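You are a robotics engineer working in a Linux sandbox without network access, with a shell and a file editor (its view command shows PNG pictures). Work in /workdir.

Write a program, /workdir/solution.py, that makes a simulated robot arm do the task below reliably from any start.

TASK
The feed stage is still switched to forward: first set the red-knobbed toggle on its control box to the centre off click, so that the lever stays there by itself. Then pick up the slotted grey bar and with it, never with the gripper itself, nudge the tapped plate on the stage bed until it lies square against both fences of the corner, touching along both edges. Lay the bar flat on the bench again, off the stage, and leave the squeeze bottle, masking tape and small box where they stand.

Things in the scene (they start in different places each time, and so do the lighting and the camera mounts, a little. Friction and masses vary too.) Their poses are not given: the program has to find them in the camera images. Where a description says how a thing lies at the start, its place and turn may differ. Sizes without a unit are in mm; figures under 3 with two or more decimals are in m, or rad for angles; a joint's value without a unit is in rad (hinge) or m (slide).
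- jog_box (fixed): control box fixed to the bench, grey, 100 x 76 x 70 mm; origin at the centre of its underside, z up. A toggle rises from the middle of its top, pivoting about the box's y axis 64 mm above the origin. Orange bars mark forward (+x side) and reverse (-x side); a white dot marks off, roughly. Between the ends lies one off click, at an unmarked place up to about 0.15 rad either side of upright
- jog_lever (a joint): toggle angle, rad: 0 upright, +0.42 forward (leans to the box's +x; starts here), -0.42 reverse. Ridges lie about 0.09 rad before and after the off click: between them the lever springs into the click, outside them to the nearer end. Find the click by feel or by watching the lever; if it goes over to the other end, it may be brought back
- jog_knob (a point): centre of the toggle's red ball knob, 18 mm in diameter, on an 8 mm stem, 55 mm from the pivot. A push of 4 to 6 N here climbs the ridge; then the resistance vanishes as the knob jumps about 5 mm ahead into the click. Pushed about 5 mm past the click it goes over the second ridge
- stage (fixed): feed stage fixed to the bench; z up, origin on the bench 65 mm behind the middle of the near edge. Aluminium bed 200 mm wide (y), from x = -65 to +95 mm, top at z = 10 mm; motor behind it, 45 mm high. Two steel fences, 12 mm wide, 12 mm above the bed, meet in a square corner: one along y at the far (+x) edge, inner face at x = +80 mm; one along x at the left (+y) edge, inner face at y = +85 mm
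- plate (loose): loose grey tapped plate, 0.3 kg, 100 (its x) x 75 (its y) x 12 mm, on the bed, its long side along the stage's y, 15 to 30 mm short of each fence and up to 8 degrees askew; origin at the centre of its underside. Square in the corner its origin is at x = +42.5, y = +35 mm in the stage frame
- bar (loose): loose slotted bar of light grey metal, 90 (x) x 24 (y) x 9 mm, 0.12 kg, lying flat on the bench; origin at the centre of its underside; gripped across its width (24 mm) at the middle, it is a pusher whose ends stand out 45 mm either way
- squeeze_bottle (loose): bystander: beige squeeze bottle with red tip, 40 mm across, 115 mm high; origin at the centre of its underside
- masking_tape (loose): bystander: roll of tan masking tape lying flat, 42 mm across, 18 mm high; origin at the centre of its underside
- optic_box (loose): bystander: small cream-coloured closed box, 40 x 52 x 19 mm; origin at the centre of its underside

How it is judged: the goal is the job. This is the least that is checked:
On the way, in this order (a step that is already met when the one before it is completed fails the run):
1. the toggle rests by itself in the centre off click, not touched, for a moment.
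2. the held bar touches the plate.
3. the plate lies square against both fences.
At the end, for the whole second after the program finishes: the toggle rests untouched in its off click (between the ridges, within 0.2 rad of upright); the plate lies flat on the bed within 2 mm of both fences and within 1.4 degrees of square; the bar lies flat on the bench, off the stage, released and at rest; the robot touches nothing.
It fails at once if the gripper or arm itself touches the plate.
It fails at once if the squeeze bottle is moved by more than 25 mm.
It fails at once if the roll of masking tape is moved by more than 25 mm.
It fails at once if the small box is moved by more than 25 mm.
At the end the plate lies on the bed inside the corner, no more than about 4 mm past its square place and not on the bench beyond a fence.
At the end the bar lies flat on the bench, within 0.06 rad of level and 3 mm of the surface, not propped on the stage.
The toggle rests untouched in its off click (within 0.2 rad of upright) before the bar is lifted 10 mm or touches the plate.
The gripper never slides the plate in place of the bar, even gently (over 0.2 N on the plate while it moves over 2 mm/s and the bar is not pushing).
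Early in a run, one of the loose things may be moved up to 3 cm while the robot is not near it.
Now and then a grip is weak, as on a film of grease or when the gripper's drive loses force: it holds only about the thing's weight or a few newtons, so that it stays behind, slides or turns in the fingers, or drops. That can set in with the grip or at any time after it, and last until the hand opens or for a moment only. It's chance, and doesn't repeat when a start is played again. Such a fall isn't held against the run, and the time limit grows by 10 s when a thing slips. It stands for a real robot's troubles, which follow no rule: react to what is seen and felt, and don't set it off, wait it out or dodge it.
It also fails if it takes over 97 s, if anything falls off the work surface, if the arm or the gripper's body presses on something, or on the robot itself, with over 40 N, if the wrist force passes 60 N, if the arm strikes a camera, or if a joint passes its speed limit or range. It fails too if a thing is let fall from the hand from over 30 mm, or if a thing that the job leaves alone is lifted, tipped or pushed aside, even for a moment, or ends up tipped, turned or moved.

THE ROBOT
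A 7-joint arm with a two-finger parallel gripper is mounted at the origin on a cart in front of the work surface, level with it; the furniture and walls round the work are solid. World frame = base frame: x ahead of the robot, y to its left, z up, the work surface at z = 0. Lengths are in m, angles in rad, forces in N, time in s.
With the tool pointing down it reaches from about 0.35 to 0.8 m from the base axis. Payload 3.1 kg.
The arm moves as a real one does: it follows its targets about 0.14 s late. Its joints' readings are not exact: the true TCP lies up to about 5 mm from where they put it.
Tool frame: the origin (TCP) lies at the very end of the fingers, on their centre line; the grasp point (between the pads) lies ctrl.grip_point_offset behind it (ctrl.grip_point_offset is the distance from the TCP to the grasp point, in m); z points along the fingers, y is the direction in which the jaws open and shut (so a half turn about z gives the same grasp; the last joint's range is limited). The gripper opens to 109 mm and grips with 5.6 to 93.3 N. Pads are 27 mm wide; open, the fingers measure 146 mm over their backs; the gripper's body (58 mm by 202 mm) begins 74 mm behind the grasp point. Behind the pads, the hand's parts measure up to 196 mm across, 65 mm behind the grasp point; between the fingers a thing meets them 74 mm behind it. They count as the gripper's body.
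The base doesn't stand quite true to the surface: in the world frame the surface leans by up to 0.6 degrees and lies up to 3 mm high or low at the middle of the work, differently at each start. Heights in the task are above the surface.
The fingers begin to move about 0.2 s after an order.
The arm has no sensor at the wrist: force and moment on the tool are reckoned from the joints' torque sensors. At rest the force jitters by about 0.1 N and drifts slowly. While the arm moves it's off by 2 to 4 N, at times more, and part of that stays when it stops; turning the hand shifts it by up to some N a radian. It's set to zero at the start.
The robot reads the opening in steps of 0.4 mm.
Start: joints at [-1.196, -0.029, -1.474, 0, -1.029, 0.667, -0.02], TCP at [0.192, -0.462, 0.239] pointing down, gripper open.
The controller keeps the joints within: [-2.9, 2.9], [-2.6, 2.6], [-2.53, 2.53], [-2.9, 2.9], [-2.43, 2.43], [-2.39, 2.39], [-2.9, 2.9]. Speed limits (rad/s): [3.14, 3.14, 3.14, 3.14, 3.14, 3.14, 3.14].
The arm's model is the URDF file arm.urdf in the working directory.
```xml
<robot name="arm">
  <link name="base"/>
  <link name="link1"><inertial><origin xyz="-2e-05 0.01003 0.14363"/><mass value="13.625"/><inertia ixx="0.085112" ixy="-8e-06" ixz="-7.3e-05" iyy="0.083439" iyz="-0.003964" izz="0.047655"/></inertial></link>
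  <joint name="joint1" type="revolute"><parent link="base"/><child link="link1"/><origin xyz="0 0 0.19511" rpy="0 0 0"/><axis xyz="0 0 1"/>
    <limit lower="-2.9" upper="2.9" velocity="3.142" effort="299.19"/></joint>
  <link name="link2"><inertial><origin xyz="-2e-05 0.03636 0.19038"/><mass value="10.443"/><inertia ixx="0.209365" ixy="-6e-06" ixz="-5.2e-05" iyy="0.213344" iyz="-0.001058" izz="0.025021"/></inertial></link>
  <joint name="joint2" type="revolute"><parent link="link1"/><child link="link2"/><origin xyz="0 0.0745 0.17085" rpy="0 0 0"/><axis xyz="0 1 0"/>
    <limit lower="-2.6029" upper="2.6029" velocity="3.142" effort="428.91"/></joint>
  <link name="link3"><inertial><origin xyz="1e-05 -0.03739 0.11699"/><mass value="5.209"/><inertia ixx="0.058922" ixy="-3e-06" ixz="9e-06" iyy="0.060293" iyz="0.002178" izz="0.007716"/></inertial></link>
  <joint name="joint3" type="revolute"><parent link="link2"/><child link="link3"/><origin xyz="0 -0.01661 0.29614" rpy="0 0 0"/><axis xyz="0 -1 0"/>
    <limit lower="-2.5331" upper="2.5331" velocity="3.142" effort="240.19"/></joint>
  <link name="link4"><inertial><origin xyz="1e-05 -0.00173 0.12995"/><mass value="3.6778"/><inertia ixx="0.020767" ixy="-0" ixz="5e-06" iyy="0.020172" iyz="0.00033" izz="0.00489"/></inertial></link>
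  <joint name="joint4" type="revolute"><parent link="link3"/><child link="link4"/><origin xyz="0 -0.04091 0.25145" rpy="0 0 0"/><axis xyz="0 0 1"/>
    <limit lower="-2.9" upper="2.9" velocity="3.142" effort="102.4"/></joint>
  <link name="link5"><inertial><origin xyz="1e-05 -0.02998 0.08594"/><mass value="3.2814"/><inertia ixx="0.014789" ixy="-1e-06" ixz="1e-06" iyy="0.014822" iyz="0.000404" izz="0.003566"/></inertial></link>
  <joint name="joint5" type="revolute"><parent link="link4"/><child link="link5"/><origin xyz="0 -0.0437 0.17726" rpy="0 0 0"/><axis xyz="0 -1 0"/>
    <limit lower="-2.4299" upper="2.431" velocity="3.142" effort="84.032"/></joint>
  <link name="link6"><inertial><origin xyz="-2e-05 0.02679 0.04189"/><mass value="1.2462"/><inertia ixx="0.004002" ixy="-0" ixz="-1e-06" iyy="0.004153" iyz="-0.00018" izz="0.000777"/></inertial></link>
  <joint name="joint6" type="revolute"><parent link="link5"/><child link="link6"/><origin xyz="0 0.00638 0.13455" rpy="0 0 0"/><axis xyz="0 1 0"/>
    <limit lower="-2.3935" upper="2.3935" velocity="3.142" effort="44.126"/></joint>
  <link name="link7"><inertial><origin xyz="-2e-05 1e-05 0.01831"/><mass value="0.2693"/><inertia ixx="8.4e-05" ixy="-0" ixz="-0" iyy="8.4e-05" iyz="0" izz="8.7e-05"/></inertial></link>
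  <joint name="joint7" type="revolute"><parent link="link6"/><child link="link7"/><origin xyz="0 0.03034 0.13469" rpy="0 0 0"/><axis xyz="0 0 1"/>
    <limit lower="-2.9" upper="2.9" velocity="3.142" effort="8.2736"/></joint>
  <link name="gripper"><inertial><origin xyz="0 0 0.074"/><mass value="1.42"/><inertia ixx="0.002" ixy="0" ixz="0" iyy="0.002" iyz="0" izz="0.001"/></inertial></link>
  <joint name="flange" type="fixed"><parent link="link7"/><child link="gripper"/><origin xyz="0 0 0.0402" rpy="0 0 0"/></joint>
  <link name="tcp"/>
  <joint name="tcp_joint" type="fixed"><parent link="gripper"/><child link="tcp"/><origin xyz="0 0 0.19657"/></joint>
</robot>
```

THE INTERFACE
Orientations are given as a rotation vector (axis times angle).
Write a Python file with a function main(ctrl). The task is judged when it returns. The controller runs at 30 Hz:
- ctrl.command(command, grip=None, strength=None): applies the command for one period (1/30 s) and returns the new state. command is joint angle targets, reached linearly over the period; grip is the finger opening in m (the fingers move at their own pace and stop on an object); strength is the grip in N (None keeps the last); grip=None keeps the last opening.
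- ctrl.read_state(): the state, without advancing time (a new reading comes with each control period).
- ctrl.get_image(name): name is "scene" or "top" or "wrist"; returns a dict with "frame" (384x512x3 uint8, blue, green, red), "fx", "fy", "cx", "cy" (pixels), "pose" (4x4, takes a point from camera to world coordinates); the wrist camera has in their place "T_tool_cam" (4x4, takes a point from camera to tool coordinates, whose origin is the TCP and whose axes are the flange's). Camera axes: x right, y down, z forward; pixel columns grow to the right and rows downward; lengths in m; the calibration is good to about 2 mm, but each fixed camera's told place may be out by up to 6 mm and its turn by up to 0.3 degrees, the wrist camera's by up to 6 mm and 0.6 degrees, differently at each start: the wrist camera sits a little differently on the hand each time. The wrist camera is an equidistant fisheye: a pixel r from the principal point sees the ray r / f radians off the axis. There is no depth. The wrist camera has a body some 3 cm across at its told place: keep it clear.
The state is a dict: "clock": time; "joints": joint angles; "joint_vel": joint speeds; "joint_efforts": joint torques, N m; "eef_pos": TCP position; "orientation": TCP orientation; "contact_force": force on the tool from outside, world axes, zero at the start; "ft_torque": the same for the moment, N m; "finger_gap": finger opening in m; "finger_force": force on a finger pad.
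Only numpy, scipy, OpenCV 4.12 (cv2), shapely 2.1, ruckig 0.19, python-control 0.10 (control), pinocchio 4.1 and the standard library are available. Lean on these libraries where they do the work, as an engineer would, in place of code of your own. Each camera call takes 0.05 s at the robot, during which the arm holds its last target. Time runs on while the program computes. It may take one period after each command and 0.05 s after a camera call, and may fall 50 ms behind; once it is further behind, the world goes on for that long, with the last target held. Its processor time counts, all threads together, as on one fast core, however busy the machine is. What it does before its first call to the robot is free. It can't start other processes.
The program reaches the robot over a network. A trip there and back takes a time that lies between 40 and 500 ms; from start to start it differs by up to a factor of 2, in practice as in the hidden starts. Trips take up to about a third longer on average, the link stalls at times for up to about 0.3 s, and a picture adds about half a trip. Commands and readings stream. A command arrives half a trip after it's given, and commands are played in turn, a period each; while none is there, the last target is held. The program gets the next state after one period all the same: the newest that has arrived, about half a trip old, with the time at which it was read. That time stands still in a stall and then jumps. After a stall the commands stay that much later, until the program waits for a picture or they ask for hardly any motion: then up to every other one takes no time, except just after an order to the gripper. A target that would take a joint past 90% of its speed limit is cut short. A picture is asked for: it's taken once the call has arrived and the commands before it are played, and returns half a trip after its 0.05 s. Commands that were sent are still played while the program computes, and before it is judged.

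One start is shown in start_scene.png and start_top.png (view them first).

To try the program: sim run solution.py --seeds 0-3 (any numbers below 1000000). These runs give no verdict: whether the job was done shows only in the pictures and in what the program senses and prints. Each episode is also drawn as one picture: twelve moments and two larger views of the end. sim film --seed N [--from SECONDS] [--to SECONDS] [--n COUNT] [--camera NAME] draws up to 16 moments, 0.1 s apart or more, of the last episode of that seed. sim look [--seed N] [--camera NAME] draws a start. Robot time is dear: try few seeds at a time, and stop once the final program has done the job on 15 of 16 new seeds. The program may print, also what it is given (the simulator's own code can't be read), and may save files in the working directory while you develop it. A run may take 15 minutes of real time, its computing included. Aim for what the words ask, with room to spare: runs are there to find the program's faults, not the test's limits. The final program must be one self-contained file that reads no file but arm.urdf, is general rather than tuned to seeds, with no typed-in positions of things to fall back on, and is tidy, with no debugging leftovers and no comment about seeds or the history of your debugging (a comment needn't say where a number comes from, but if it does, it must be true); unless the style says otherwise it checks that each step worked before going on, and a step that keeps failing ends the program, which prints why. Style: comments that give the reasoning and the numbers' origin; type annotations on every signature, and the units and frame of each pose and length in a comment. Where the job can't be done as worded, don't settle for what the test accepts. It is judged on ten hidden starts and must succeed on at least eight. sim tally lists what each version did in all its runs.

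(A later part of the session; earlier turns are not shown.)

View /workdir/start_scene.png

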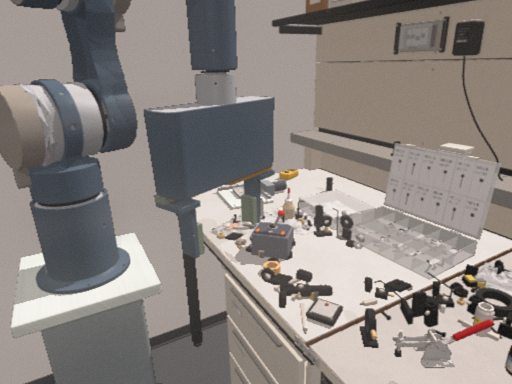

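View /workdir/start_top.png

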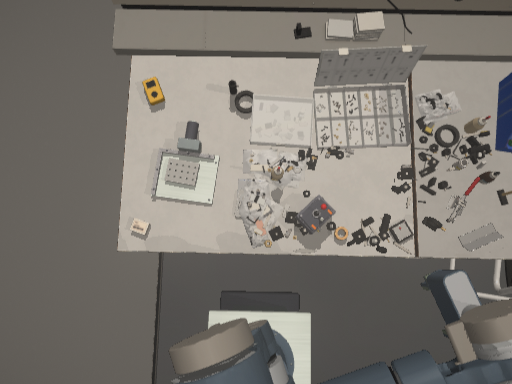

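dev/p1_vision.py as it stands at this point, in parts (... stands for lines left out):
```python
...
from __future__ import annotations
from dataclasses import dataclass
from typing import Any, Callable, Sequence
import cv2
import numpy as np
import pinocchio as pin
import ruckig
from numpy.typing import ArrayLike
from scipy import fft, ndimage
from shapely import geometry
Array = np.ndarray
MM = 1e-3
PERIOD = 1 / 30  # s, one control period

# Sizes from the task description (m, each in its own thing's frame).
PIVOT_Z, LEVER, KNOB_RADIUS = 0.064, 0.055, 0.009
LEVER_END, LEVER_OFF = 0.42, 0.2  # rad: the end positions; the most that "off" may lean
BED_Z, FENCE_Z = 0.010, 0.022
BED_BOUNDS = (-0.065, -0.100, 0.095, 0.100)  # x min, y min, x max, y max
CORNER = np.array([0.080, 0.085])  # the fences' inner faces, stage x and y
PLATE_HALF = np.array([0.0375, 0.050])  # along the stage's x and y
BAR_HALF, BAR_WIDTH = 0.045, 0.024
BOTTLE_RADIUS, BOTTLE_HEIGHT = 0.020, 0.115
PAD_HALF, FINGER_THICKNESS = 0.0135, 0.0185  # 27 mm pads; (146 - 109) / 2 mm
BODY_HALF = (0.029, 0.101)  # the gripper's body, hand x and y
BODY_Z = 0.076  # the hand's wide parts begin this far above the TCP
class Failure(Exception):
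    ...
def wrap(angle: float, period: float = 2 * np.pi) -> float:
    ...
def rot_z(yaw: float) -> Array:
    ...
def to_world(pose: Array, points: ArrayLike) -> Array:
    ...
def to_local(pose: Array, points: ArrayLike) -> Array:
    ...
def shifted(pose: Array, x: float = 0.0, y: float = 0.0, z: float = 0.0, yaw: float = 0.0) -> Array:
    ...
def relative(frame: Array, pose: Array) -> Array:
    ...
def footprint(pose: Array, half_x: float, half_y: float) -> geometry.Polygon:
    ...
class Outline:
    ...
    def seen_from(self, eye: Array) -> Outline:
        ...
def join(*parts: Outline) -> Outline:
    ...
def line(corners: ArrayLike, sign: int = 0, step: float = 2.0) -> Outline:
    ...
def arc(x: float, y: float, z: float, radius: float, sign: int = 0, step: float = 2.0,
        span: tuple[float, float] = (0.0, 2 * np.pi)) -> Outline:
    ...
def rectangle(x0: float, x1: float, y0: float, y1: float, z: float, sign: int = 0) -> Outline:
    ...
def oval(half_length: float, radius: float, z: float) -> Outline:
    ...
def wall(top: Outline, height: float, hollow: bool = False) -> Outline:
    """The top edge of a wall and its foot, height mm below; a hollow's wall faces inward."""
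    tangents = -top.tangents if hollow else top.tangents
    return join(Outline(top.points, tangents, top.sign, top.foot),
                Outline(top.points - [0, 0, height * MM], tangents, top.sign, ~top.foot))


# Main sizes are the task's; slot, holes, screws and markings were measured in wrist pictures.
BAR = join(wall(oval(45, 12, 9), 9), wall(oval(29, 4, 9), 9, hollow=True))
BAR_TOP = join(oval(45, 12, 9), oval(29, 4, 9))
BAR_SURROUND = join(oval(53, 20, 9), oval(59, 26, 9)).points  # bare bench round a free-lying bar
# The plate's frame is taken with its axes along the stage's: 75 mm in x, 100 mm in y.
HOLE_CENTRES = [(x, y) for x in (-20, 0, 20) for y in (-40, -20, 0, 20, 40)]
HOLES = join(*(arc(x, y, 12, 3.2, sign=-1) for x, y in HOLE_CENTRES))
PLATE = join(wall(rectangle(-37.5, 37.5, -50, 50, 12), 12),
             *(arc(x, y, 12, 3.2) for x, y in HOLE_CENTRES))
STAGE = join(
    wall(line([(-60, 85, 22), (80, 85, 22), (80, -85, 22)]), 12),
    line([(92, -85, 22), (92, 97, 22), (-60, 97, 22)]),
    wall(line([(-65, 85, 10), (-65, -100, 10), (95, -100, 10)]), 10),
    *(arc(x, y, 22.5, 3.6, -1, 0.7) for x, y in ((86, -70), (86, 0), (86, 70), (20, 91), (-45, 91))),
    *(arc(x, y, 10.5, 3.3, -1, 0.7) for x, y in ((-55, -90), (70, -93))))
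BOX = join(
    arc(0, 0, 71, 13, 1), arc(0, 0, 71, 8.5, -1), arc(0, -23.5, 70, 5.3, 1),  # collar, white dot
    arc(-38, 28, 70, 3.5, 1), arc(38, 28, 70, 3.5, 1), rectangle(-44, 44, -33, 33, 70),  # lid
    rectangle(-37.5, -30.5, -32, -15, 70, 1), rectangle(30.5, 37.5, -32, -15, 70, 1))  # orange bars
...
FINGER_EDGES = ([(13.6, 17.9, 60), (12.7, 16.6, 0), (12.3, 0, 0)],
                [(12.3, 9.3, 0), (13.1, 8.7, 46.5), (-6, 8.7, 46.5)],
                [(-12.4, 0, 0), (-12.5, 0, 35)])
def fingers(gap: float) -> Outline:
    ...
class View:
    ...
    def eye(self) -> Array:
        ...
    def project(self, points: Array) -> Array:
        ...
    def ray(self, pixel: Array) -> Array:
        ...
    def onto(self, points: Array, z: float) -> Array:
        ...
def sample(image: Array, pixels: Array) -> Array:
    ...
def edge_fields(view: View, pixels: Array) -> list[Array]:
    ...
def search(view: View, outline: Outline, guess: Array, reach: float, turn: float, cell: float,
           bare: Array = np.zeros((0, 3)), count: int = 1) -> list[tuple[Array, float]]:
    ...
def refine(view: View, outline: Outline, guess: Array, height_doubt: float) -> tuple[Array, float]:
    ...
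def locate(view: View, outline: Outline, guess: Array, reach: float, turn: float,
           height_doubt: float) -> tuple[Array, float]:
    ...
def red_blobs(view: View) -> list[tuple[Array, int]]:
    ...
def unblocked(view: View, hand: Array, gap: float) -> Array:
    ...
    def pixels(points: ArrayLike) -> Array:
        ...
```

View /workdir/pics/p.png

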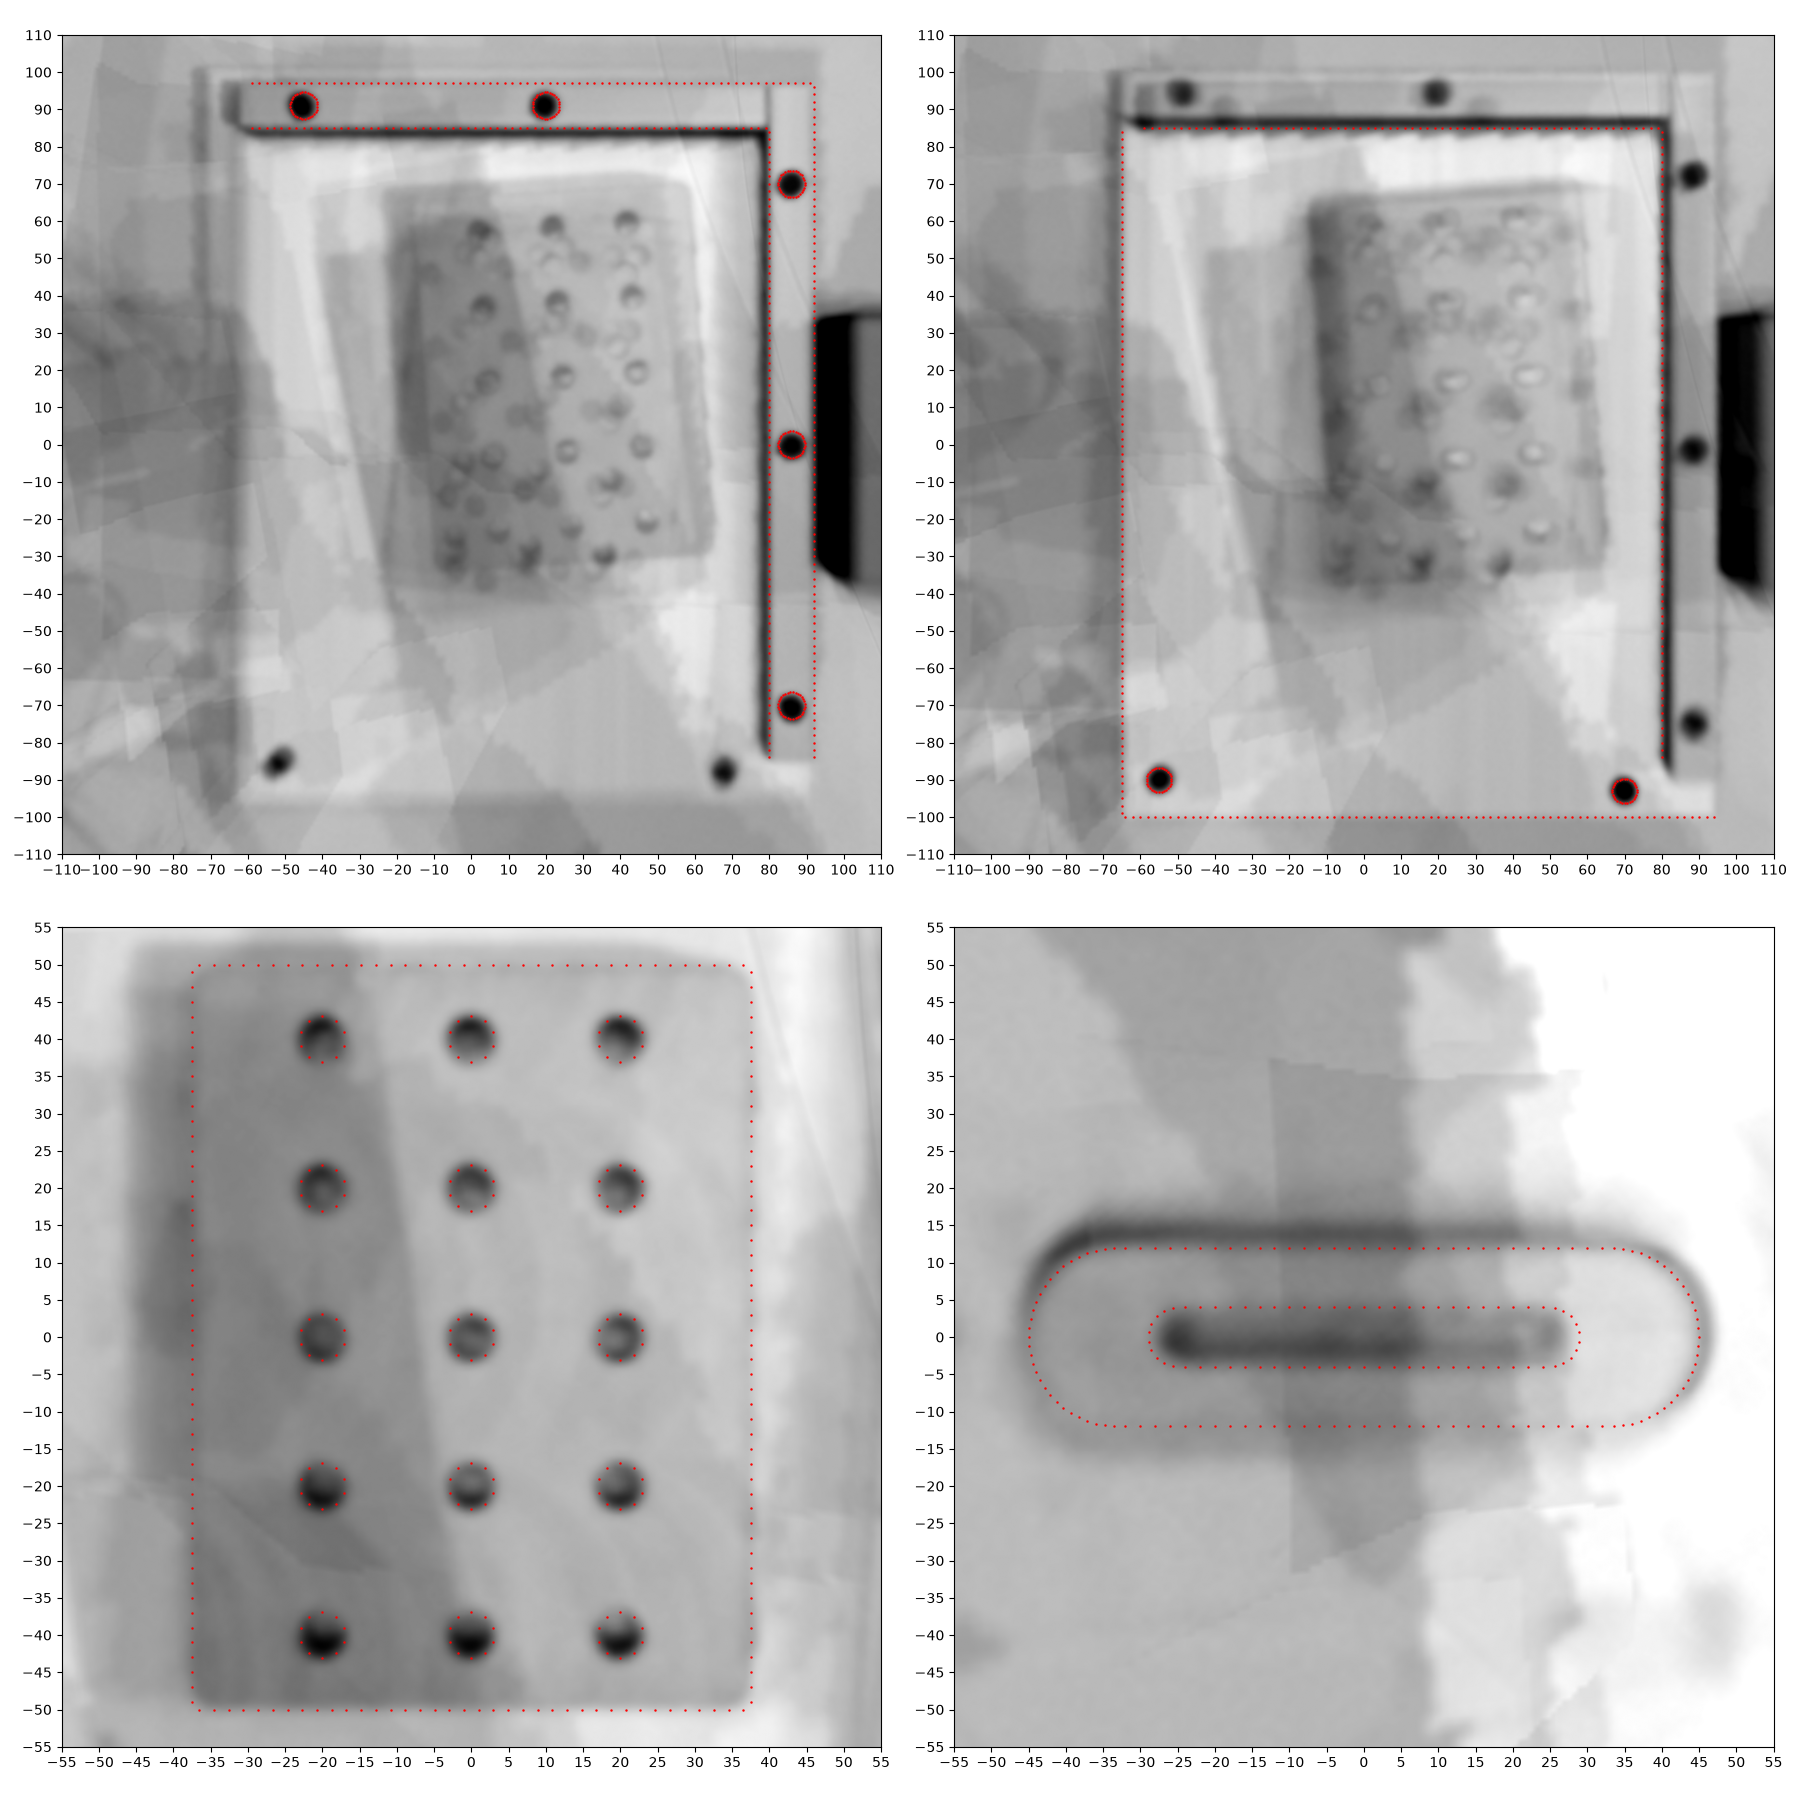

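```bash
cd /workdir; sed -i 's/oval(29, 4, 9)/oval(28, 4, 9)/g' dev/p1_vision.py; cat > dev/p2_job.py <<'E'


# ---------------------------------------------------------------- the robot

TOOL_TO_HAND = np.diag([-1.0, 1.0, -1.0, 1.0])  # a half turn about y; its own inverse
GRIP_FORCE = 30.0  # N: firm enough for pushes of about 15 N
HEADING_RANGE = 2.75  # rad between the hand's yaw and its bearing: joint 7 ends at 2.9


class Robot:
    """Moves the upright hand along Cartesian paths, and takes pictures."""

    def __init__(self, ctrl: Any) -> None:
        self.model = pin.buildModelFromUrdf("arm.urdf")
        self.data = self.model.createData()
        self.tcp = self.model.getFrameId("tcp")
        self.ctrl = ctrl
        self.state = ctrl.read_state()
        self.joints = np.array(self.state["joints"])  # the last joint target
        self.target = self.pose  # the last hand pose commanded
        self.opening: float | None = None  # m, the order to the fingers
        self.correction = np.eye(4)  # takes the wrist camera's told pose to its true one, hand frame
        self.last_held = self.pose  # the hand's pose when it last had the bar's width between the pads

    def hand(self, joints: ArrayLike) -> Array:
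        """The hand frame (4x4, to world) at the given joint angles."""
        pin.framesForwardKinematics(self.model, self.data, np.asarray(joints))
        return self.data.oMf[self.tcp].homogeneous @ TOOL_TO_HAND

    @property
    def pose(self) -> Array:
        """The hand's measured pose."""
        hand = self.hand(self.state["joints"])
        return np.r_[hand[:3, 3], np.arctan2(hand[1, 0], hand[0, 0])]

    @property
    def force(self) -> Array:
        """N, world axes. It drifts by 10 N as the hand turns, so only changes mean anything."""
        return np.array(self.state["contact_force"])

    @property
    def holds_bar(self) -> bool:
        return abs(self.state["finger_gap"] - BAR_WIDTH) < 3 * MM

    def solve(self, pose: Array) -> Array:
        """Joint angles for a hand pose, next to the last ones, with the forearm roll kept at zero."""
        joints = self.joints.copy()
        for _ in range(30):
            hand = self.hand(joints)
            error = np.r_[pose[:3] - hand[:3, 3], pin.log3(rot_z(pose[3]) @ hand[:3, :3].T), -joints[3]]
            if np.abs(error).max() < 1e-5 and np.all(np.abs(joints) < self.model.upperPositionLimit - 0.02):
                return joints
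            jacobian = pin.computeFrameJacobian(self.model, self.data, joints, self.tcp,
                                                pin.LOCAL_WORLD_ALIGNED)
            jacobian = np.vstack([jacobian, np.eye(7)[3]])
            joints += jacobian.T @ np.linalg.solve(jacobian @ jacobian.T + 1e-5 * np.eye(7), error)
        raise Failure(f"the hand cannot reach {np.round(pose, 3)}")

    def step(self, pose: Array) -> None:
        """Command a hand pose for one period."""
        self.joints, self.target = self.solve(pose), np.array(pose)
        self.state = self.ctrl.command(self.joints, grip=self.opening, strength=GRIP_FORCE)
        if self.holds_bar:
            self.last_held = self.pose

    def move(self, goal: Array, via: Array | None = None, speed: float = 0.45) -> None:
        """Go to a hand pose at up to speed (m/s), straight or bowed toward via (world x, y in m)."""
        start, bearing = self.target, np.arctan2(goal[1], goal[0])
        goal = np.r_[goal[:3], bearing + wrap(goal[3] - bearing)]  # the turn that joint 7 can make
        middle = (start + goal) / 2
        if via is not None:
            middle[:2] = via
        # A quadratic Bezier curve; its steeper end sets the limits on the path parameter.
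        length = 2 * max(np.linalg.norm((middle - end)[:3]) for end in (start, goal)) + 1e-6
        turn = abs(goal[3] - start[3]) + 1e-6
        plan = ruckig.InputParameter(1)
        plan.current_position, plan.target_position = [0.0], [1.0]
        plan.max_velocity = [min(speed / length, 1.5 / turn)]  # with joint 1's share, joint 7 < 2.8 rad/s
        plan.max_acceleration = [min(1.0 / length, 4.0 / turn)]
        plan.max_jerk = [min(5.0 / length, 20.0 / turn)]
        timing = ruckig.Trajectory(1)
        ruckig.Ruckig(1).calculate(plan, timing)
        for t in np.arange(PERIOD, timing.duration + PERIOD, PERIOD):
            s = timing.at_time(min(t, timing.duration))[0][0]
            self.step((1 - s) ** 2 * start + 2 * s * (1 - s) * middle + s ** 2 * goal)

    def move_to_height(self, z: float, speed: float = 0.45) -> None:
        """Go straight up or down to a TCP height (m, world)."""
        self.move(np.r_[self.target[:2], z, self.target[3]], speed=speed)

    def feel_along(self, poses: Sequence[Array], stop: Callable[[], bool]) -> bool:
        """Play hand poses, one a period, until stop() holds; returns whether it did."""
        for pose in poses:
            clock = self.state["clock"]
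            self.step(pose)
            while self.state["clock"] == clock:  # the link has stalled: do not go on blind
                self.step(pose)
            if stop():
                return True
        return False

    def creep(self, goal: Array, speed: float, stop: Callable[[], bool]) -> bool:
        """Go straight to a hand pose at a steady speed (m/s) until stop() holds."""
        goal = np.r_[goal[:3], self.target[3] + wrap(goal[3] - self.target[3])]
        count = int(np.ceil(np.linalg.norm((goal - self.target)[:3]) / (speed * PERIOD)))
        return self.feel_along(np.linspace(self.target, goal, count + 1)[1:], stop)

    def settle(self) -> None:
        """Wait, for a second at most, until the arm has caught up with its target and is at rest."""
        for i in range(30):
            before = self.state
            self.step(self.target)
            moved = np.linalg.norm(self.state["eef_pos"] - before["eef_pos"])
            at_rest = moved < 3 * MM * (self.state["clock"] - before["clock"])
            if i > 3 and at_rest and np.linalg.norm(self.state["eef_pos"] - self.target[:3]) < 2.5 * MM:
                return

    def set_fingers(self, opening: float) -> None:
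        """Order an opening (m) and wait until the fingers have reached it or stopped on something."""
        self.opening = opening
        start, gaps = self.state["clock"], []
        while self.state["clock"] - start < 1.5:
            self.feel_along([self.target], lambda: False)
            gaps.append(self.state["finger_gap"])
            blocked = len(gaps) > 3 and gaps[0] - gaps[-1] > MM and np.ptp(gaps[-4:]) < 0.5 * MM
            if blocked or abs(gaps[-1] - opening) < 1.5 * MM:
                return

    def picture(self, name: str) -> View:
        """A picture from a fixed camera, or from the wrist camera with its pose in the hand frame."""
        image = self.ctrl.get_image(name)
        self.state = self.ctrl.read_state()
        on_wrist = name == "wrist"
        pose = self.correction @ TOOL_TO_HAND @ image["T_tool_cam"] if on_wrist else image["pose"]
        return View(image["frame"].astype(np.float32), np.array([image["fx"], image["fy"]]),
                    np.array([image["cx"], image["cy"]]), pose, on_wrist,
                    np.ones(image["frame"].shape[:2], np.float32))

    def look(self) -> View:
        """A wrist picture taken at rest, with its pose in the world."""
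        self.settle()
        view = self.picture("wrist")
        hand = self.hand(self.state["joints"])
        view.pose = hand @ view.pose
        view.clear = unblocked(view, hand, self.state["finger_gap"])
        return view

    def calibrate(self) -> bool:
        """Correct the wrist camera's told pose by where it sees the open fingers."""
        view = self.picture("wrist")
        seen, support = locate(view, fingers(self.state["finger_gap"]), np.zeros(4), 9 * MM, 0.0, 6 * MM)
        if support < 0.6:
            return False
        error = pin.SE3(rot_z(seen[3]), seen[:3])
        self.correction = error.inverse().homogeneous @ self.correction
        return True


# ---------------------------------------------------------------- the job

WORK_CENTRE, WORK_REACH = np.array([0.575, 0.0, 0.0, 0.0]), 0.45  # covers the arm's 0.35 to 0.8 m
TRAVEL_Z = 0.17  # m, TCP above the bench: clears the knob (0.128), the tallest thing on it
CARRY_Z = 0.055  # m, TCP above the bench: a short fall, yet the hand's body clears the bottle
PUSH_Z = BED_Z + 0.004  # m, TCP above the bench: the bar overlaps the plate's side by 8 mm
KNOB_OPENING = 0.045  # m: room for the knob to jump ahead between the pads
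BAR_OPENING = 0.042  # m: 9 mm to spare on each side of the bar
PLATE_MARGIN = 0.007  # m that the fingers always keep from the plate as it was last seen
SEATED_GAP = 0.001  # m: half of what the job allows, and twice the camera's scatter
MIN_OVERHANG = 0.034  # m from the TCP to the bar's front end, below which it is gripped afresh


class Slip(Exception):
    """The bar is no longer in the hand, or no longer lies well enough in it."""


class Job:
    """The task's steps, and what is known about the scene (poses in the world frame)."""

    def __init__(self, ctrl: Any) -> None:
        self.robot = Robot(ctrl)
        self.grip_depth = ctrl.grip_point_offset  # m from the TCP to the middle of the pads
        top = self.robot.picture("top")
        self.box = self.spot_box(top)
        self.plate = self.spot_plate(top)
        self.stage = shifted(self.plate, -0.020, -0.0125, -BED_Z)  # midway in the plate's start range
        self.tall: list[Array] = []  # world x, y (m) of the bottle's tip, the knob and other red things
        self.note_tall(top)
        self.rest: Array | None = None  # the bar's first pose: a place known to be flat and free
        self.overhang = BAR_HALF  # m from the TCP to the held bar's front end
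        self.squared = False

    # ------------------------------------------------------------ rough places

    @staticmethod
    def spot_box(top: View) -> Array:
        """The control box's rough pose: its markings are sought round each knob-sized red patch."""
        found = [search(top, BOX, np.r_[top.onto(top.eye + top.ray(pixel), PIVOT_Z + LEVER)[:2], 0, 0],
                        0.03, np.pi, 2 * MM)[0] for pixel, area in red_blobs(top) if 8 < area < 80]
        pose, score = max(found, key=lambda candidate: candidate[1], default=(None, 0.0))
        if score < 0.35:
            raise Failure("the top camera does not show the control box")
        return pose

    @staticmethod
    def spot_plate(top: View) -> Array:
        """The plate's rough pose from its grid of holes; the stage faces the robot, more or less."""
        pose, score = search(top, HOLES, shifted(WORK_CENTRE, z=BED_Z), WORK_REACH, np.pi / 4, 2 * MM)[0]
        if score < 0.4:
            raise Failure("the top camera does not show the plate")
        return pose

    def note_tall(self, view: View) -> None:
        """Treat every red patch as the bottle's tip; a new sighting replaces an older one nearby."""
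        for pixel, area in red_blobs(view):
            if area >= (6 if view.fisheye else 1):
                place = view.onto(view.eye + view.ray(pixel), self.stage[2] + BOTTLE_HEIGHT - 5 * MM)[:2]
                self.tall = [old for old in self.tall if np.linalg.norm(old - place) > 0.05] + [place]

    def near_tall(self, shape: geometry.base.BaseGeometry, margin: float) -> bool:
        """Whether a shape (world, m, from above) comes within margin (m) of a bottle's side."""
        return any(shape.distance(geometry.Point(place)) < BOTTLE_RADIUS + margin for place in self.tall)

    # ------------------------------------------------------------ the toggle

    def knob(self, angle: ArrayLike) -> Array:
        """The knob's centre (world, m) at lever angles."""
        local = np.stack([LEVER * np.sin(angle), np.zeros_like(angle), PIVOT_Z + LEVER * np.cos(angle)], -1)
        return to_world(self.box, local)

    def lever_angle(self, view: View) -> float:
        """The lever angle that puts the knob on a red patch of the picture."""
        angles = np.linspace(-0.6, 0.6, 241)
        track = view.project(self.knob(angles))
        for pixel, area in red_blobs(view):
            distances = np.linalg.norm(track - pixel, axis=1)
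            if area > 60 and distances.min() < 12:
                return float(angles[distances.argmin()])
        raise Failure("the wrist camera does not show the knob")

    def push_lever(self, angle: float, heading: float) -> None:
        """Push the knob from its end toward the other with a pad's face, until it jumps ahead."""
        robot, side = self.robot, np.sign(angle)

        def touching(at: float) -> Array:
            """The hand pose in which the pad just touches the knob at a lever angle."""
            offset = [side * (KNOB_RADIUS - KNOB_OPENING / 2), 0, -self.grip_depth]
            return np.r_[self.knob(at) + rot_z(self.box[3]) @ offset, heading]

        peak = 0.0

        def clicked() -> bool:
            # The reading is half the push: under 0.8 N on the way, about 3 N on the ridge, then none.
            nonlocal peak
            peak = max(peak, robot.state["finger_force"])
            return (peak > 1.4 and robot.state["finger_force"] < 0.5) or peak > 10

        first = angle + side * 4 * MM / LEVER
        robot.opening = KNOB_OPENING
        robot.move(np.r_[touching(first)[:2], robot.target[2:]])
        robot.move(touching(first), speed=0.15)
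        robot.settle()
        # At 8 mm/s the 0.3 s that a stop takes uses a quarter of the 10 mm between the ridges.
        angles = np.arange(first, -side * LEVER_OFF, -side * 8 * MM * PERIOD / LEVER)
        robot.feel_along([touching(at) for at in angles], clicked)
        robot.move(robot.target + np.r_[rot_z(self.box[3]) @ [side * 7 * MM, 0, 0], 0])

    def switch_off(self) -> None:
        """Set the toggle to its off click. The jaws lie along its swing, so either pad can push."""
        robot = self.robot
        bearing = np.arctan2(self.box[1], self.box[0])
        heading = bearing + wrap(self.box[3] + np.pi / 2 - bearing, np.pi)
        calibrated = robot.calibrate()
        # Stand back 25 mm, so that the fingers do not hide the markings.
        robot.move(shifted(np.r_[to_world(self.box, [0.01, 0, TRAVEL_Z]), heading], x=-0.025))
        if not (calibrated or robot.calibrate()):
            raise Failure("the wrist camera does not show the fingers where they should be")
        view = robot.look()
        self.box, support = locate(view, BOX, self.box, 0.025, 0.15, 6 * MM)
        if support < 0.35:
            raise Failure("the wrist camera does not show the control box")
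        heading = robot.target[3] + wrap(self.box[3] + np.pi / 2 - robot.target[3], np.pi)
        angle = self.lever_angle(view)
        for _ in range(4):
            self.push_lever(np.sign(angle) * LEVER_END, heading)
            angle = self.lever_angle(robot.look())
            untouched = robot.state["finger_force"] < 0.05
            robot.move_to_height(self.box[2] + TRAVEL_Z)
            if not untouched:
                angle = self.lever_angle(robot.look())
            if abs(angle) < LEVER_OFF + 0.05:  # left alone, it rests only in the click or at an end
                print(f"toggle off at {angle:+.2f} rad")
                return
        raise Failure("the toggle does not stay in its off click")

    # ------------------------------------------------------------ the stage and the plate

    @property
    def bed(self) -> geometry.Polygon:
        """The bed seen from above (world, m)."""
        return footprint(shifted(self.stage, *BED_CENTRE), *BED_HALF)

    @property
    def raised(self) -> geometry.base.BaseGeometry:
        """Plate, fences and motor seen from above (world, m): what stands higher than the bed."""
        parts = [footprint(shifted(self.stage, x, y), *half) for x, y, *half in STAGE_PARTS]
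        return geometry.GeometryCollection(parts + [footprint(self.plate, *PLATE_HALF)])

    def observe(self, view: View, reach: float) -> bool:
        """Update stage and plate from a picture; the plate may have moved by reach (m)."""
        stage, stage_support = locate(view, STAGE, self.stage, 4 * MM, 0.0, 2 * MM)
        guess = np.r_[self.plate[:2], stage[2] + BED_Z, self.plate[3]]
        plate, plate_support = locate(view, PLATE, guess, reach, 0.17, 0.05 * MM)  # it lies on the bed
        print('   obs', robot_clock(self), stage, '%.2f' % stage_support, relative(stage, plate) * 1e3, '%.2f' % plate_support)
        if min(stage_support, plate_support) < 0.35:
            return False
        self.stage, self.plate = stage, plate
        return True

    def watch_plate(self, reach: float) -> View:
        """Look and observe, twice if need be: the hand must not go on without knowing the plate."""
        for _ in range(2):
            view = self.robot.look()
            if self.observe(view, reach):
                return view
        raise Failure("the wrist camera has lost the plate or the stage")

    def survey(self) -> View:
        """Look down on the stage and the bench before it, and fix the stage's pose."""
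        self.robot.opening = BAR_OPENING
        self.robot.move(np.r_[to_world(self.stage, [-0.08, 0, 0])[:2], self.box[2] + TRAVEL_Z, self.stage[3]])
        view = self.robot.look()
        # The reach allows for the top camera's error and for a plate that has been moved meanwhile.
        self.stage, _ = locate(view, STAGE, self.stage, 0.04, 0.25, 6 * MM)
        if not self.observe(view, 0.05):
            raise Failure("the wrist camera does not show the stage and the plate")
        return view

    def gaps(self) -> Array:
        """The widest gap (m) between the plate's edge and each fence: far, left."""
        plate = relative(self.stage, self.plate)
        return CORNER - plate[:2] - PLATE_HALF + PLATE_HALF[::-1] * abs(np.sin(plate[3]))

    # ------------------------------------------------------------ the bar

    def bar_height(self, bar: Array) -> float:
        """How far (m) above the bench the middle of a bar lies: flat on it, on the bed, or leaning."""
        if self.bed.contains(geometry.Point(bar[:2])):
            return BED_Z
        return 0.7 * BED_Z if self.bed.intersects(footprint(bar, BAR_HALF - 5 * MM, 0.008)) else 0.0

    def fit_bar(self, view: View, guess: Array, reach: float) -> tuple[Array, float]:
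        """The bar's pose within reach (m) of a guess, and its support."""
        guess = np.r_[guess[:2], self.stage[2] + self.bar_height(guess), guess[3]]
        return locate(view, BAR, guess, reach, 0.1, 1 * MM)

    def hide_stage(self, view: View) -> None:
        """Mask fences, motor and plate, whose parallel edges resemble the bar's."""
        for part in self.raised.geoms:
            rim = np.array(part.buffer(3 * MM).segmentize(0.01).exterior.coords)
            pixels = view.project(np.c_[rim, np.full(len(rim), self.stage[2] + FENCE_Z)])
            cv2.fillPoly(view.clear, [np.rint(pixels).astype(np.int32)], 0)

    def bar_candidates(self, view: View) -> list[tuple[Array, float]]:
        """Poses that look like the bar, with a merit: over 1 if plain to see, 0.8 if half covered."""
        self.note_tall(view)
        self.hide_stage(view)
        below = np.r_[to_world(self.robot.target, [0.03, 0, 0])[:2], self.stage[2], 0.0]
        height = view.eye[2] - below[2]
        found = search(view, BAR_TOP, below, 0.7 * height, np.pi / 2, 1.2 * height / view.focal[0],
                       BAR_SURROUND, count=16)
        fits = [(*self.fit_bar(view, pose, 8 * MM), score) for pose, score in found
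                if 0.33 < np.hypot(*pose[:2]) < 0.82]
        return [(pose, support + score) for pose, support, score in fits]

    def hover(self, bar: Array) -> Array:
        """The hand pose from which the whole bar shows just ahead of the fingers."""
        heading = self.stage[3] + np.pi / 4  # of the bar's two ends, the one nearer to both pushes
        hand = shifted(np.r_[bar[:2], self.stage[2] + CARRY_Z, heading + wrap(bar[3] - heading, np.pi)], x=-0.02)
        if self.near_tall(footprint(hand, PAD_HALF, 0.04), 0.025):
            hand[2] = self.stage[2] + TRAVEL_Z
        return hand

    def find_bar(self, view: View) -> Array:
        """Search a picture, then the bench from the stage outward; confirm the bar from close by."""
        robot = self.robot
        front = to_world(self.stage, [-0.19, -0.03, 0])[:2]
        grid = [np.array([x, y]) for x in (0.40, 0.60) for y in (-0.3, 0.0, 0.3)]  # tiles the arm's reach
        places = [np.maximum(front, [0.36, -np.inf])] + sorted(grid, key=lambda p: np.linalg.norm(p - front))
        candidates: list[tuple[Array, float]] = []
        refuted: list[Array] = []
        for count, place in enumerate([None] + places):
            if place is not None:
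                robot.move_to_height(self.stage[2] + TRAVEL_Z)
                robot.move(np.r_[place, robot.target[2], 0.0])
                view = robot.look()
            candidates += self.bar_candidates(view)
            for guess, merit in sorted(candidates, key=lambda candidate: -candidate[1])[:3]:
                print('   cand', robot_clock(self), guess, '%.2f' % merit)
                if merit < max(0.9 - 0.15 * count, 0.6):  # a doubtful one waits for more pictures
                    break
                if any(np.linalg.norm(guess[:2] - place) < 0.02 for place in refuted):
                    continue
                hover = self.hover(guess)
                if self.near_tall(geometry.LineString([robot.target[:2], hover[:2]]), 0.06):
                    robot.move_to_height(self.stage[2] + TRAVEL_Z)
                    robot.move(np.r_[hover[:2], robot.target[2], hover[3]])
                robot.move(hover)
                close = robot.look()
                self.note_tall(close)
                self.hide_stage(close)
                bar, support = self.fit_bar(close, guess, 0.012)
                print('   close', robot_clock(self), bar, '%.2f' % support)
                if support > 0.4:
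                    return bar
                refuted.append(guess[:2])
        raise Failure("the bar is nowhere to be seen")

    def plan_grasp(self, bar: Array) -> tuple[Array, float, float]:
        """A hand pose at the surface, an opening (m) and the overhang (m), with all else left clear."""
        on_bench = self.bar_height(bar) == 0
        heading = self.robot.target[3] + wrap(bar[3] - self.robot.target[3], np.pi)
        for behind in (0.0, 0.006, 0.012, 0.018):  # off the middle only if it must be
            for yaw in (heading, heading + np.pi):
                for opening in (BAR_OPENING, BAR_WIDTH + 8 * MM):
                    hand = shifted(np.r_[bar[:2], self.stage[2], yaw], x=-behind)
                    tips = footprint(hand, PAD_HALF, opening / 2 + FINGER_THICKNESS)
                    over_bed = tips.distance(self.bed) < 2 * MM
                    if (abs(wrap(yaw - np.arctan2(hand[1], hand[0]))) < HEADING_RANGE
                            and tips.distance(self.raised) > 4 * MM and not (on_bench and over_bed)
                            and not self.near_tall(footprint(hand, *BODY_HALF), 0.0)):
                        return shifted(hand, z=BED_Z * over_bed), opening, BAR_HALF + behind
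        raise Failure("there is no room for the hand at the bar")

    def touch_down(self, lowest: float) -> bool:
        """Lower the hand gently to z = lowest (m, world); returns whether it met something first."""
        robot = self.robot
        robot.settle()
        force, open_hand = robot.force[2], robot.opening > 0

        def touched() -> bool:
            return robot.force[2] - force > 5 or (open_hand and robot.state["finger_force"] > 0.3)

        # The arm gives 1 mm per 9 N and takes 0.3 s to stop, so 6 mm/s presses with under 20 N.
        return robot.creep(np.r_[robot.target[:2], lowest, robot.target[3]], 6 * MM, touched)

    def pick_up(self, bar: Array) -> None:
        """Grip the bar across its middle, with the fingertips 1 mm above what it lies on."""
        robot = self.robot
        hand, robot.opening, self.overhang = self.plan_grasp(bar)
        robot.move(np.r_[hand[:2], robot.target[2], hand[3]])
        robot.move(shifted(hand, z=6 * MM), speed=0.15)
        if not self.touch_down(hand[2] - 9 * MM):
            raise Failure("the fingers find no surface under the bar")
        surface = robot.pose[2]
        print('   touch', robot_clock(self), (surface - hand[2]) * 1e3)
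        robot.move_to_height(surface + 1 * MM)
        robot.set_fingers(0.0)
        if self.rest is None and robot.holds_bar:
            self.rest = np.r_[bar[:2], surface, hand[3]]
        robot.move_to_height(self.stage[2] + CARRY_Z, speed=0.15)
        self.check_grip(robot.look())
        if 0 < self.bar_height(bar) < BED_Z:
            raise Slip("the bar was leaning on the bed and is held aslant")

    def check_grip(self, view: View | None = None) -> None:
        """Raise Slip unless the bar is between the pads and, in a picture, still stands out ahead."""
        if not self.robot.holds_bar:
            raise Slip("the bar is not in the hand")
        if view is not None:
            hand = self.robot.pose
            seen, support = locate(view, BAR, shifted(hand, x=self.overhang - BAR_HALF, z=-MM), 0.025, 0.0, 0.5 * MM)
            print('   held', robot_clock(self), relative(hand, seen) * 1e3, '%.2f' % support)

    def carry(self, goal: Array) -> None:
        """Take the bar to above a hand pose, round the plate, so that it cannot fall onto it."""
        robot = self.robot
        outward = (robot.target[:2] + goal[:2]) / 2 - self.plate[:2]
        via = self.plate[:2] + outward * max(1.0, 0.16 / np.linalg.norm(outward))
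        swept = geometry.MultiPoint([robot.target[:2], (via + self.plate[:2] + outward) / 2, goal[:2]]).convex_hull
        z = self.stage[2] + (TRAVEL_Z if self.near_tall(swept, BAR_HALF + 0.015) else CARRY_Z)
        if robot.target[2] < z - 0.01:
            robot.move_to_height(z, speed=0.15)
        self.check_grip()
        robot.move(np.r_[goal[:2], z, goal[3]], via, speed=0.3)
        if z > self.stage[2] + CARRY_Z:
            robot.move_to_height(self.stage[2] + CARRY_Z, speed=0.2)
        self.check_grip()

    def lay_down(self) -> None:
        """Put the bar back where it first lay, let go and rise."""
        robot = self.robot
        hand = shifted(self.rest, x=BAR_HALF - self.overhang)
        self.carry(hand)
        robot.move(shifted(hand, z=7 * MM), speed=0.1)
        self.touch_down(hand[2] + 0.5 * MM)
        self.check_grip()
        robot.set_fingers(BAR_OPENING)
        robot.move_to_height(self.stage[2] + CARRY_Z, speed=0.15)

    # ------------------------------------------------------------ pushing

    def plate_face(self, axis: int, across: float, width: float) -> float:
        """How far along a push (m) the plate begins, in a lane of half width (m) round a line."""
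        plate = footprint(relative(self.push_frame(axis), self.plate), *PLATE_HALF)
        return plate.intersection(geometry.box(-1, across - width, 1, across + width)).bounds[0]

    def push_frame(self, axis: int) -> Array:
        """The stage's frame turned so that x points at a fence (0: far, 1: left), at pushing height."""
        return shifted(self.stage, z=PUSH_Z, yaw=axis * np.pi / 2)

    def plan_push(self, axis: int) -> tuple[Array, float]:
        """The hand pose from which a push starts, and the path's sideways slope toward the left."""
        frame = self.push_frame(axis)
        # Pushing the lagging side turns the plate square on the way, so it cannot wedge on a corner.
        skew = relative(self.stage, self.plate)[3]
        across, slope = to_local(frame, self.plate[:3])[1] + np.clip(0.09 * skew, -0.015, 0.015), 0.0
        if self.gaps()[1 - axis] < 4 * MM:
            # Off centre the push turns the plate's front into the fence that it already touches,
            # while a slanting path drags its back there too.
            side = 1 - 2 * axis
            across, slope = across - side * 8 * MM, side * 0.04
        ahead = self.plate_face(axis, across, BAR_WIDTH / 2) - max(self.overhang, BAR_HALF) - 8 * MM
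        return shifted(frame, ahead, across), slope

    def stroke(self, axis: int, slope: float) -> None:
        """Push toward a fence, no further than keeps the fingers off the plate should the bar slide."""
        robot, frame = self.robot, self.push_frame(axis)
        start = relative(frame, robot.target)
        seat = CORNER[axis] - 2 * PLATE_HALF[axis] - self.overhang
        limit = self.plate_face(axis, start[1], BAR_WIDTH / 2 + FINGER_THICKNESS + 5 * MM) - PAD_HALF - PLATE_MARGIN
        forward = rot_z(frame[3])[:, 0]
        # Briskly to just short of the seat, then slowly into it; moving shifts the force by up to 4 N.
        for end, speed, most in ((seat - 3 * MM, 20 * MM, 10.0), (seat + 2 * MM, 5 * MM, 6.0)):
            end, force = min(end, limit), robot.force
            if end > relative(frame, robot.target)[0] + 0.1 * MM:
                goal = shifted(frame, end, start[1] + slope * (end - start[0]), start[2])
                if robot.creep(goal, speed, lambda: (force - robot.force) @ forward > most or not robot.holds_bar):
                    return

    def push(self, axis: int) -> None:
        """Push the plate against one fence (0: far, 1: left), then draw back and inspect it."""
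        robot = self.robot
        self.carry(self.plan_push(axis)[0])
        self.check_grip(self.watch_plate(8 * MM))
        hand, slope = self.plan_push(axis)
        if self.near_tall(footprint(hand, *BODY_HALF), 0.0):
            raise Failure("the bottle stands where the hand must be to push")
        robot.move(shifted(hand, z=8 * MM), speed=0.15)
        robot.move(hand, speed=0.03)
        try:
            for _ in range(4):
                self.stroke(axis, slope)
                view = self.watch_plate(0.035)
                ahead, across = relative(self.push_frame(axis), robot.pose)[:2]
                # The plate lies at the bar's tip now, which tells whether the bar has slid back.
                self.overhang = min(self.plate_face(axis, across, MM) - ahead, self.overhang + 4 * MM)
                print('   stroke', axis, self.gaps() * 1e3, 'overhang %.1f' % (self.overhang * 1e3))
                self.check_grip(view)
                if self.gaps()[axis] < SEATED_GAP:
                    break
                if self.overhang < MIN_OVERHANG:
                    raise Slip("the bar has slid back in the fingers")
        finally:
            if robot.holds_bar:
                robot.move(shifted(robot.target, x=-8 * MM))
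            else:
                robot.set_fingers(BAR_WIDTH + 4 * MM)
            robot.move_to_height(self.stage[2] + CARRY_Z + 0.015, speed=0.15)
        self.watch_plate(5 * MM)

    def square_plate(self) -> None:
        """Push toward the fences in turn, the far one first, until the plate touches both."""
        for count in range(6):
            gaps = self.gaps()
            print('   gaps', gaps * 1e3)
            if count > 0 and gaps.max() < SEATED_GAP:
                self.squared = True
                print(f"plate square: gaps of {gaps[0] / MM:.1f} and {gaps[1] / MM:.1f} mm")
                return
            self.push(0 if gaps[0] > min(gaps[1], 4 * MM) else 1)
        raise Failure("the plate does not settle against both fences")

    # ------------------------------------------------------------ the whole

    def recover(self) -> View:
        """After a slip: lay the bar down if it is still held, and look at where it should be now."""
        robot = self.robot
        if robot.holds_bar and robot.opening == 0:
            try:
                self.lay_down()
            except Slip as slip:
                print(f"{slip} any more")
        robot.opening = BAR_OPENING
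        z = self.stage[2] + 0.09
        robot.move_to_height(z)
        above = shifted(np.r_[robot.last_held[:2], z, robot.target[3]], x=-0.02)
        if not self.near_tall(geometry.LineString([robot.target[:2], above[:2]]), 0.045):
            robot.move(above)
        return robot.look()

    def run(self) -> None:
        self.switch_off()
        view = self.survey()
        for _ in range(5):
            bar = self.find_bar(view)
            if self.squared and footprint(bar, BAR_HALF, BAR_WIDTH / 2).distance(self.bed) > 3 * MM:
                print("the bar lies flat on the bench")
                return
            try:
                self.pick_up(bar)
                if not self.squared:
                    self.square_plate()
                self.lay_down()
            except Slip as slip:
                print(f"{slip}: starting again from the bar")
            view = self.recover()
        raise Failure("the bar keeps slipping")


def robot_clock(job): return '%.1f' % job.robot.state['clock']


def main(ctrl: Any) -> None:
    cv2.setNumThreads(1)  # processor time counts over all threads
    try:
        Job(ctrl).run()
    except Failure as failure:
        print(f"stopped: {failure}")
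E
python - <<'E'
s=open('/workdir/dev/p1_vision.py').read()
s=s.replace("BED_BOUNDS = (-0.065, -0.100, 0.095, 0.100)  # x min, y min, x max, y max\n","""BED_CENTRE, BED_HALF = (0.015, 0.0), (0.080, 0.100)
# Centre x, y and half sizes of the far fence, the left fence and the motor (measured in pictures).
STAGE_PARTS = ((0.086, 0.006, 0.006, 0.091), (0.016, 0.091, 0.076, 0.006), (0.145, 0.0, 0.050, 0.035))
""")
open('/workdir/dev/p1_vision.py','w').write(s)
E
cat > dev/go.sh <<'E'
#!/bin/bash
# usage: go.sh seeds tag [extra hook file]
cd /workdir; cat dev/p1_vision.py dev/p2_job.py dev/hook.py $3 > dev/try.py
sim run dev/try.py --seeds $1 > dev/last_$2.txt 2>&1; cat dev/last_$2.txt
awk -v t=$2 '/^seed [0-9]+:/{s=$2; sub(":","",s)} /saved data/{print "mv " $2 " data/" t s ".pkl"}' dev/last_$2.txt | sh
E
chmod +x dev/go.sh; dev/go.sh 0,3 b
```

```text
seed 0: ran (46.4 s, 1.69 s of it while the program computed)
  peaks (forces smoothed over 0.04 s; joint_speed as a share of its limit): {'wrist_N': 14.27, 'joint_speed': 0.63}
  printed:
    toggle off at -0.11 rad
       obs 12.5 [ 0.5698  0.2119  0.0041 -0.2071] 0.80 [24.275  18.8292 10.013  62.0532] 0.72
       cand 12.5 [0.4248 0.2512 0.0045 1.3479] 1.30
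       close 15.1 [0.4255 0.2497 0.0045 1.3344] 0.70
       touch 17.7 1.5580766939109012
       held 20.1 [ 1.0606  0.1058 -0.6432 11.321 ] 0.70
       gaps [21.3257 18.4963]
       obs 22.2 [ 0.5701  0.2124  0.0051 -0.2071] 0.76 [24.4428 18.2115 10.0625 64.4824] 0.80
       held 22.2 [ 0.9836  0.189  -0.5716  6.3656] 0.81
       obs 26.6 [ 0.5695  0.2126  0.0051 -0.2041] 0.65 [42.243  17.0583 10.045   0.3569] 0.81
       stroke 0 [ 0.2748 17.9551] overhang 45.8
       held 26.6 [ 0.6675  0.1951 -1.0098  4.0461] 0.75
       obs 28.6 [ 0.5694  0.2122  0.0046 -0.2068] 0.66 [41.6868 17.3256 10.0242 -0.5341] 0.78
       gaps [ 0.8399 17.6945]
       obs 30.9 [ 0.5696  0.2117  0.004  -0.2057] 0.74 [42.0266 18.2438  9.9941 -2.7207] 0.79
       held 30.9 [ 1.0613  0.0919 -0.6889  5.3496] 0.72
       obs 34.5 [ 0.5698  0.2123  0.0048 -0.2063] 0.59 [41.8178 34.8962  9.9991 -0.4146] 0.77
       stroke 1 [0.703  0.1193] overhang 46.0
       held 34.5 [ 0.5177  0.1232 -0.8365  0.0312] 0.63
       obs 36.6 [ 0.5693  0.2119  0.0046 -0.2066] 0.66 [41.6005 35.6305 10.0014 -1.9103] 0.79
       gaps [ 0.995  -0.5589]
    plate square: gaps of 1.0 and -0.6 mm
       cand 43.1 [0.4251 0.2482 0.0047 1.3337] 1.19
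       close 45.1 [0.4258 0.2489 0.005  1.3316] 0.69
    the bar lies flat on the bench
    saved data/run_5982347732.pkl
seed 3: ran (47.19 s, 1.81 s of it while the program computed)
  peaks (forces smoothed over 0.04 s; joint_speed as a share of its limit): {'wrist_N': 10.52, 'joint_speed': 0.54}
  printed:
    toggle off at +0.02 rad
       obs 11.3 [0.6365 0.2076 0.0005 0.0177] 0.77 [ 13.2792  11.3746  10.0123 -97.4861] 0.49
       cand 11.3 [ 0.4776  0.1964  0.0003 -0.0904] 1.17
       close 13.4 [ 0.4789  0.1949  0.0019 -0.0891] 0.62
       touch 16.7 -0.901768947670218
       held 19.2 [-0.9422  0.1733 -0.9001 -9.5776] 0.52
       gaps [34.0874 27.2753]
       obs 21.0 [0.6369 0.2081 0.0007 0.02  ] 0.71 [  13.2304   11.1583   10.0227 -100.6857] 0.58
       held 21.0 [ 1.0322  0.214  -0.9037 -6.9583] 0.51
       obs 24.1 [0.6367 0.2084 0.001  0.0199] 0.74 [32.7505 12.0171 10.0565  1.2009] 0.69
       stroke 0 [ 9.8095 23.0279] overhang 44.5
       held 24.1 [ -1.3808   0.2969  -0.9915 -10.8811] 0.57
       obs 26.1 [0.6364 0.2083 0.0017 0.0197] 0.68 [42.2475 12.1716  9.9967 -1.6648] 0.77
       stroke 0 [ 0.3357 22.8908] overhang 42.2
       held 26.1 [ -3.2156   0.3333  -0.9014 -16.2565] 0.58
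       obs 27.9 [0.6371 0.2084 0.0018 0.0197] 0.69 [41.9842 12.027  10.0148 -1.1308] 0.63
       gaps [ 0.5724 23.0154]
       obs 30.4 [ 0.6372  0.2085 -0.0004  0.0188] 0.56 [42.0058 12.6438  9.9941  3.6969] 0.68
       held 30.4 [ -2.8795   0.4892  -0.9936 -16.3523] 0.63
       obs 34.0 [0.6374 0.2092 0.0001 0.0182] 0.55 [41.5634 34.0575 10.0253  2.5801] 0.72
       stroke 1 [1.0656 1.0393] overhang 42.6
       held 34.0 [ -3.375    0.614   -1.0712 -11.1502] 0.61
       obs 35.1 [0.6369 0.2088 0.001  0.0199] 0.52 [41.8772 34.9357  9.9951 -1.3118] 0.76
       stroke 1 [0.6884 0.1135] overhang 40.5
       held 35.1 [-4.9948  0.6276 -1.0598 -9.2944] 0.59
       obs 37.0 [0.6374 0.2084 0.0015 0.0194] 0.61 [42.5062 35.2218  9.991  10.0607] 0.57
       gaps [0.4969 0.1555]
    plate square: gaps of 0.5 and 0.2 mm
       cand 43.9 [ 0.4799  0.1946  0.0025 -0.0907] 1.21
       close 45.8 [ 0.4806  0.1948  0.0022 -0.0928] 0.63
    the bar lies flat on the bench
    saved data/run_5986367539.pkl
seed 0 drawn, picture: /workdir/pics/film_9_0.png
seed 3 drawn, picture: /workdir/pics/film_9_3.png
2 run
```

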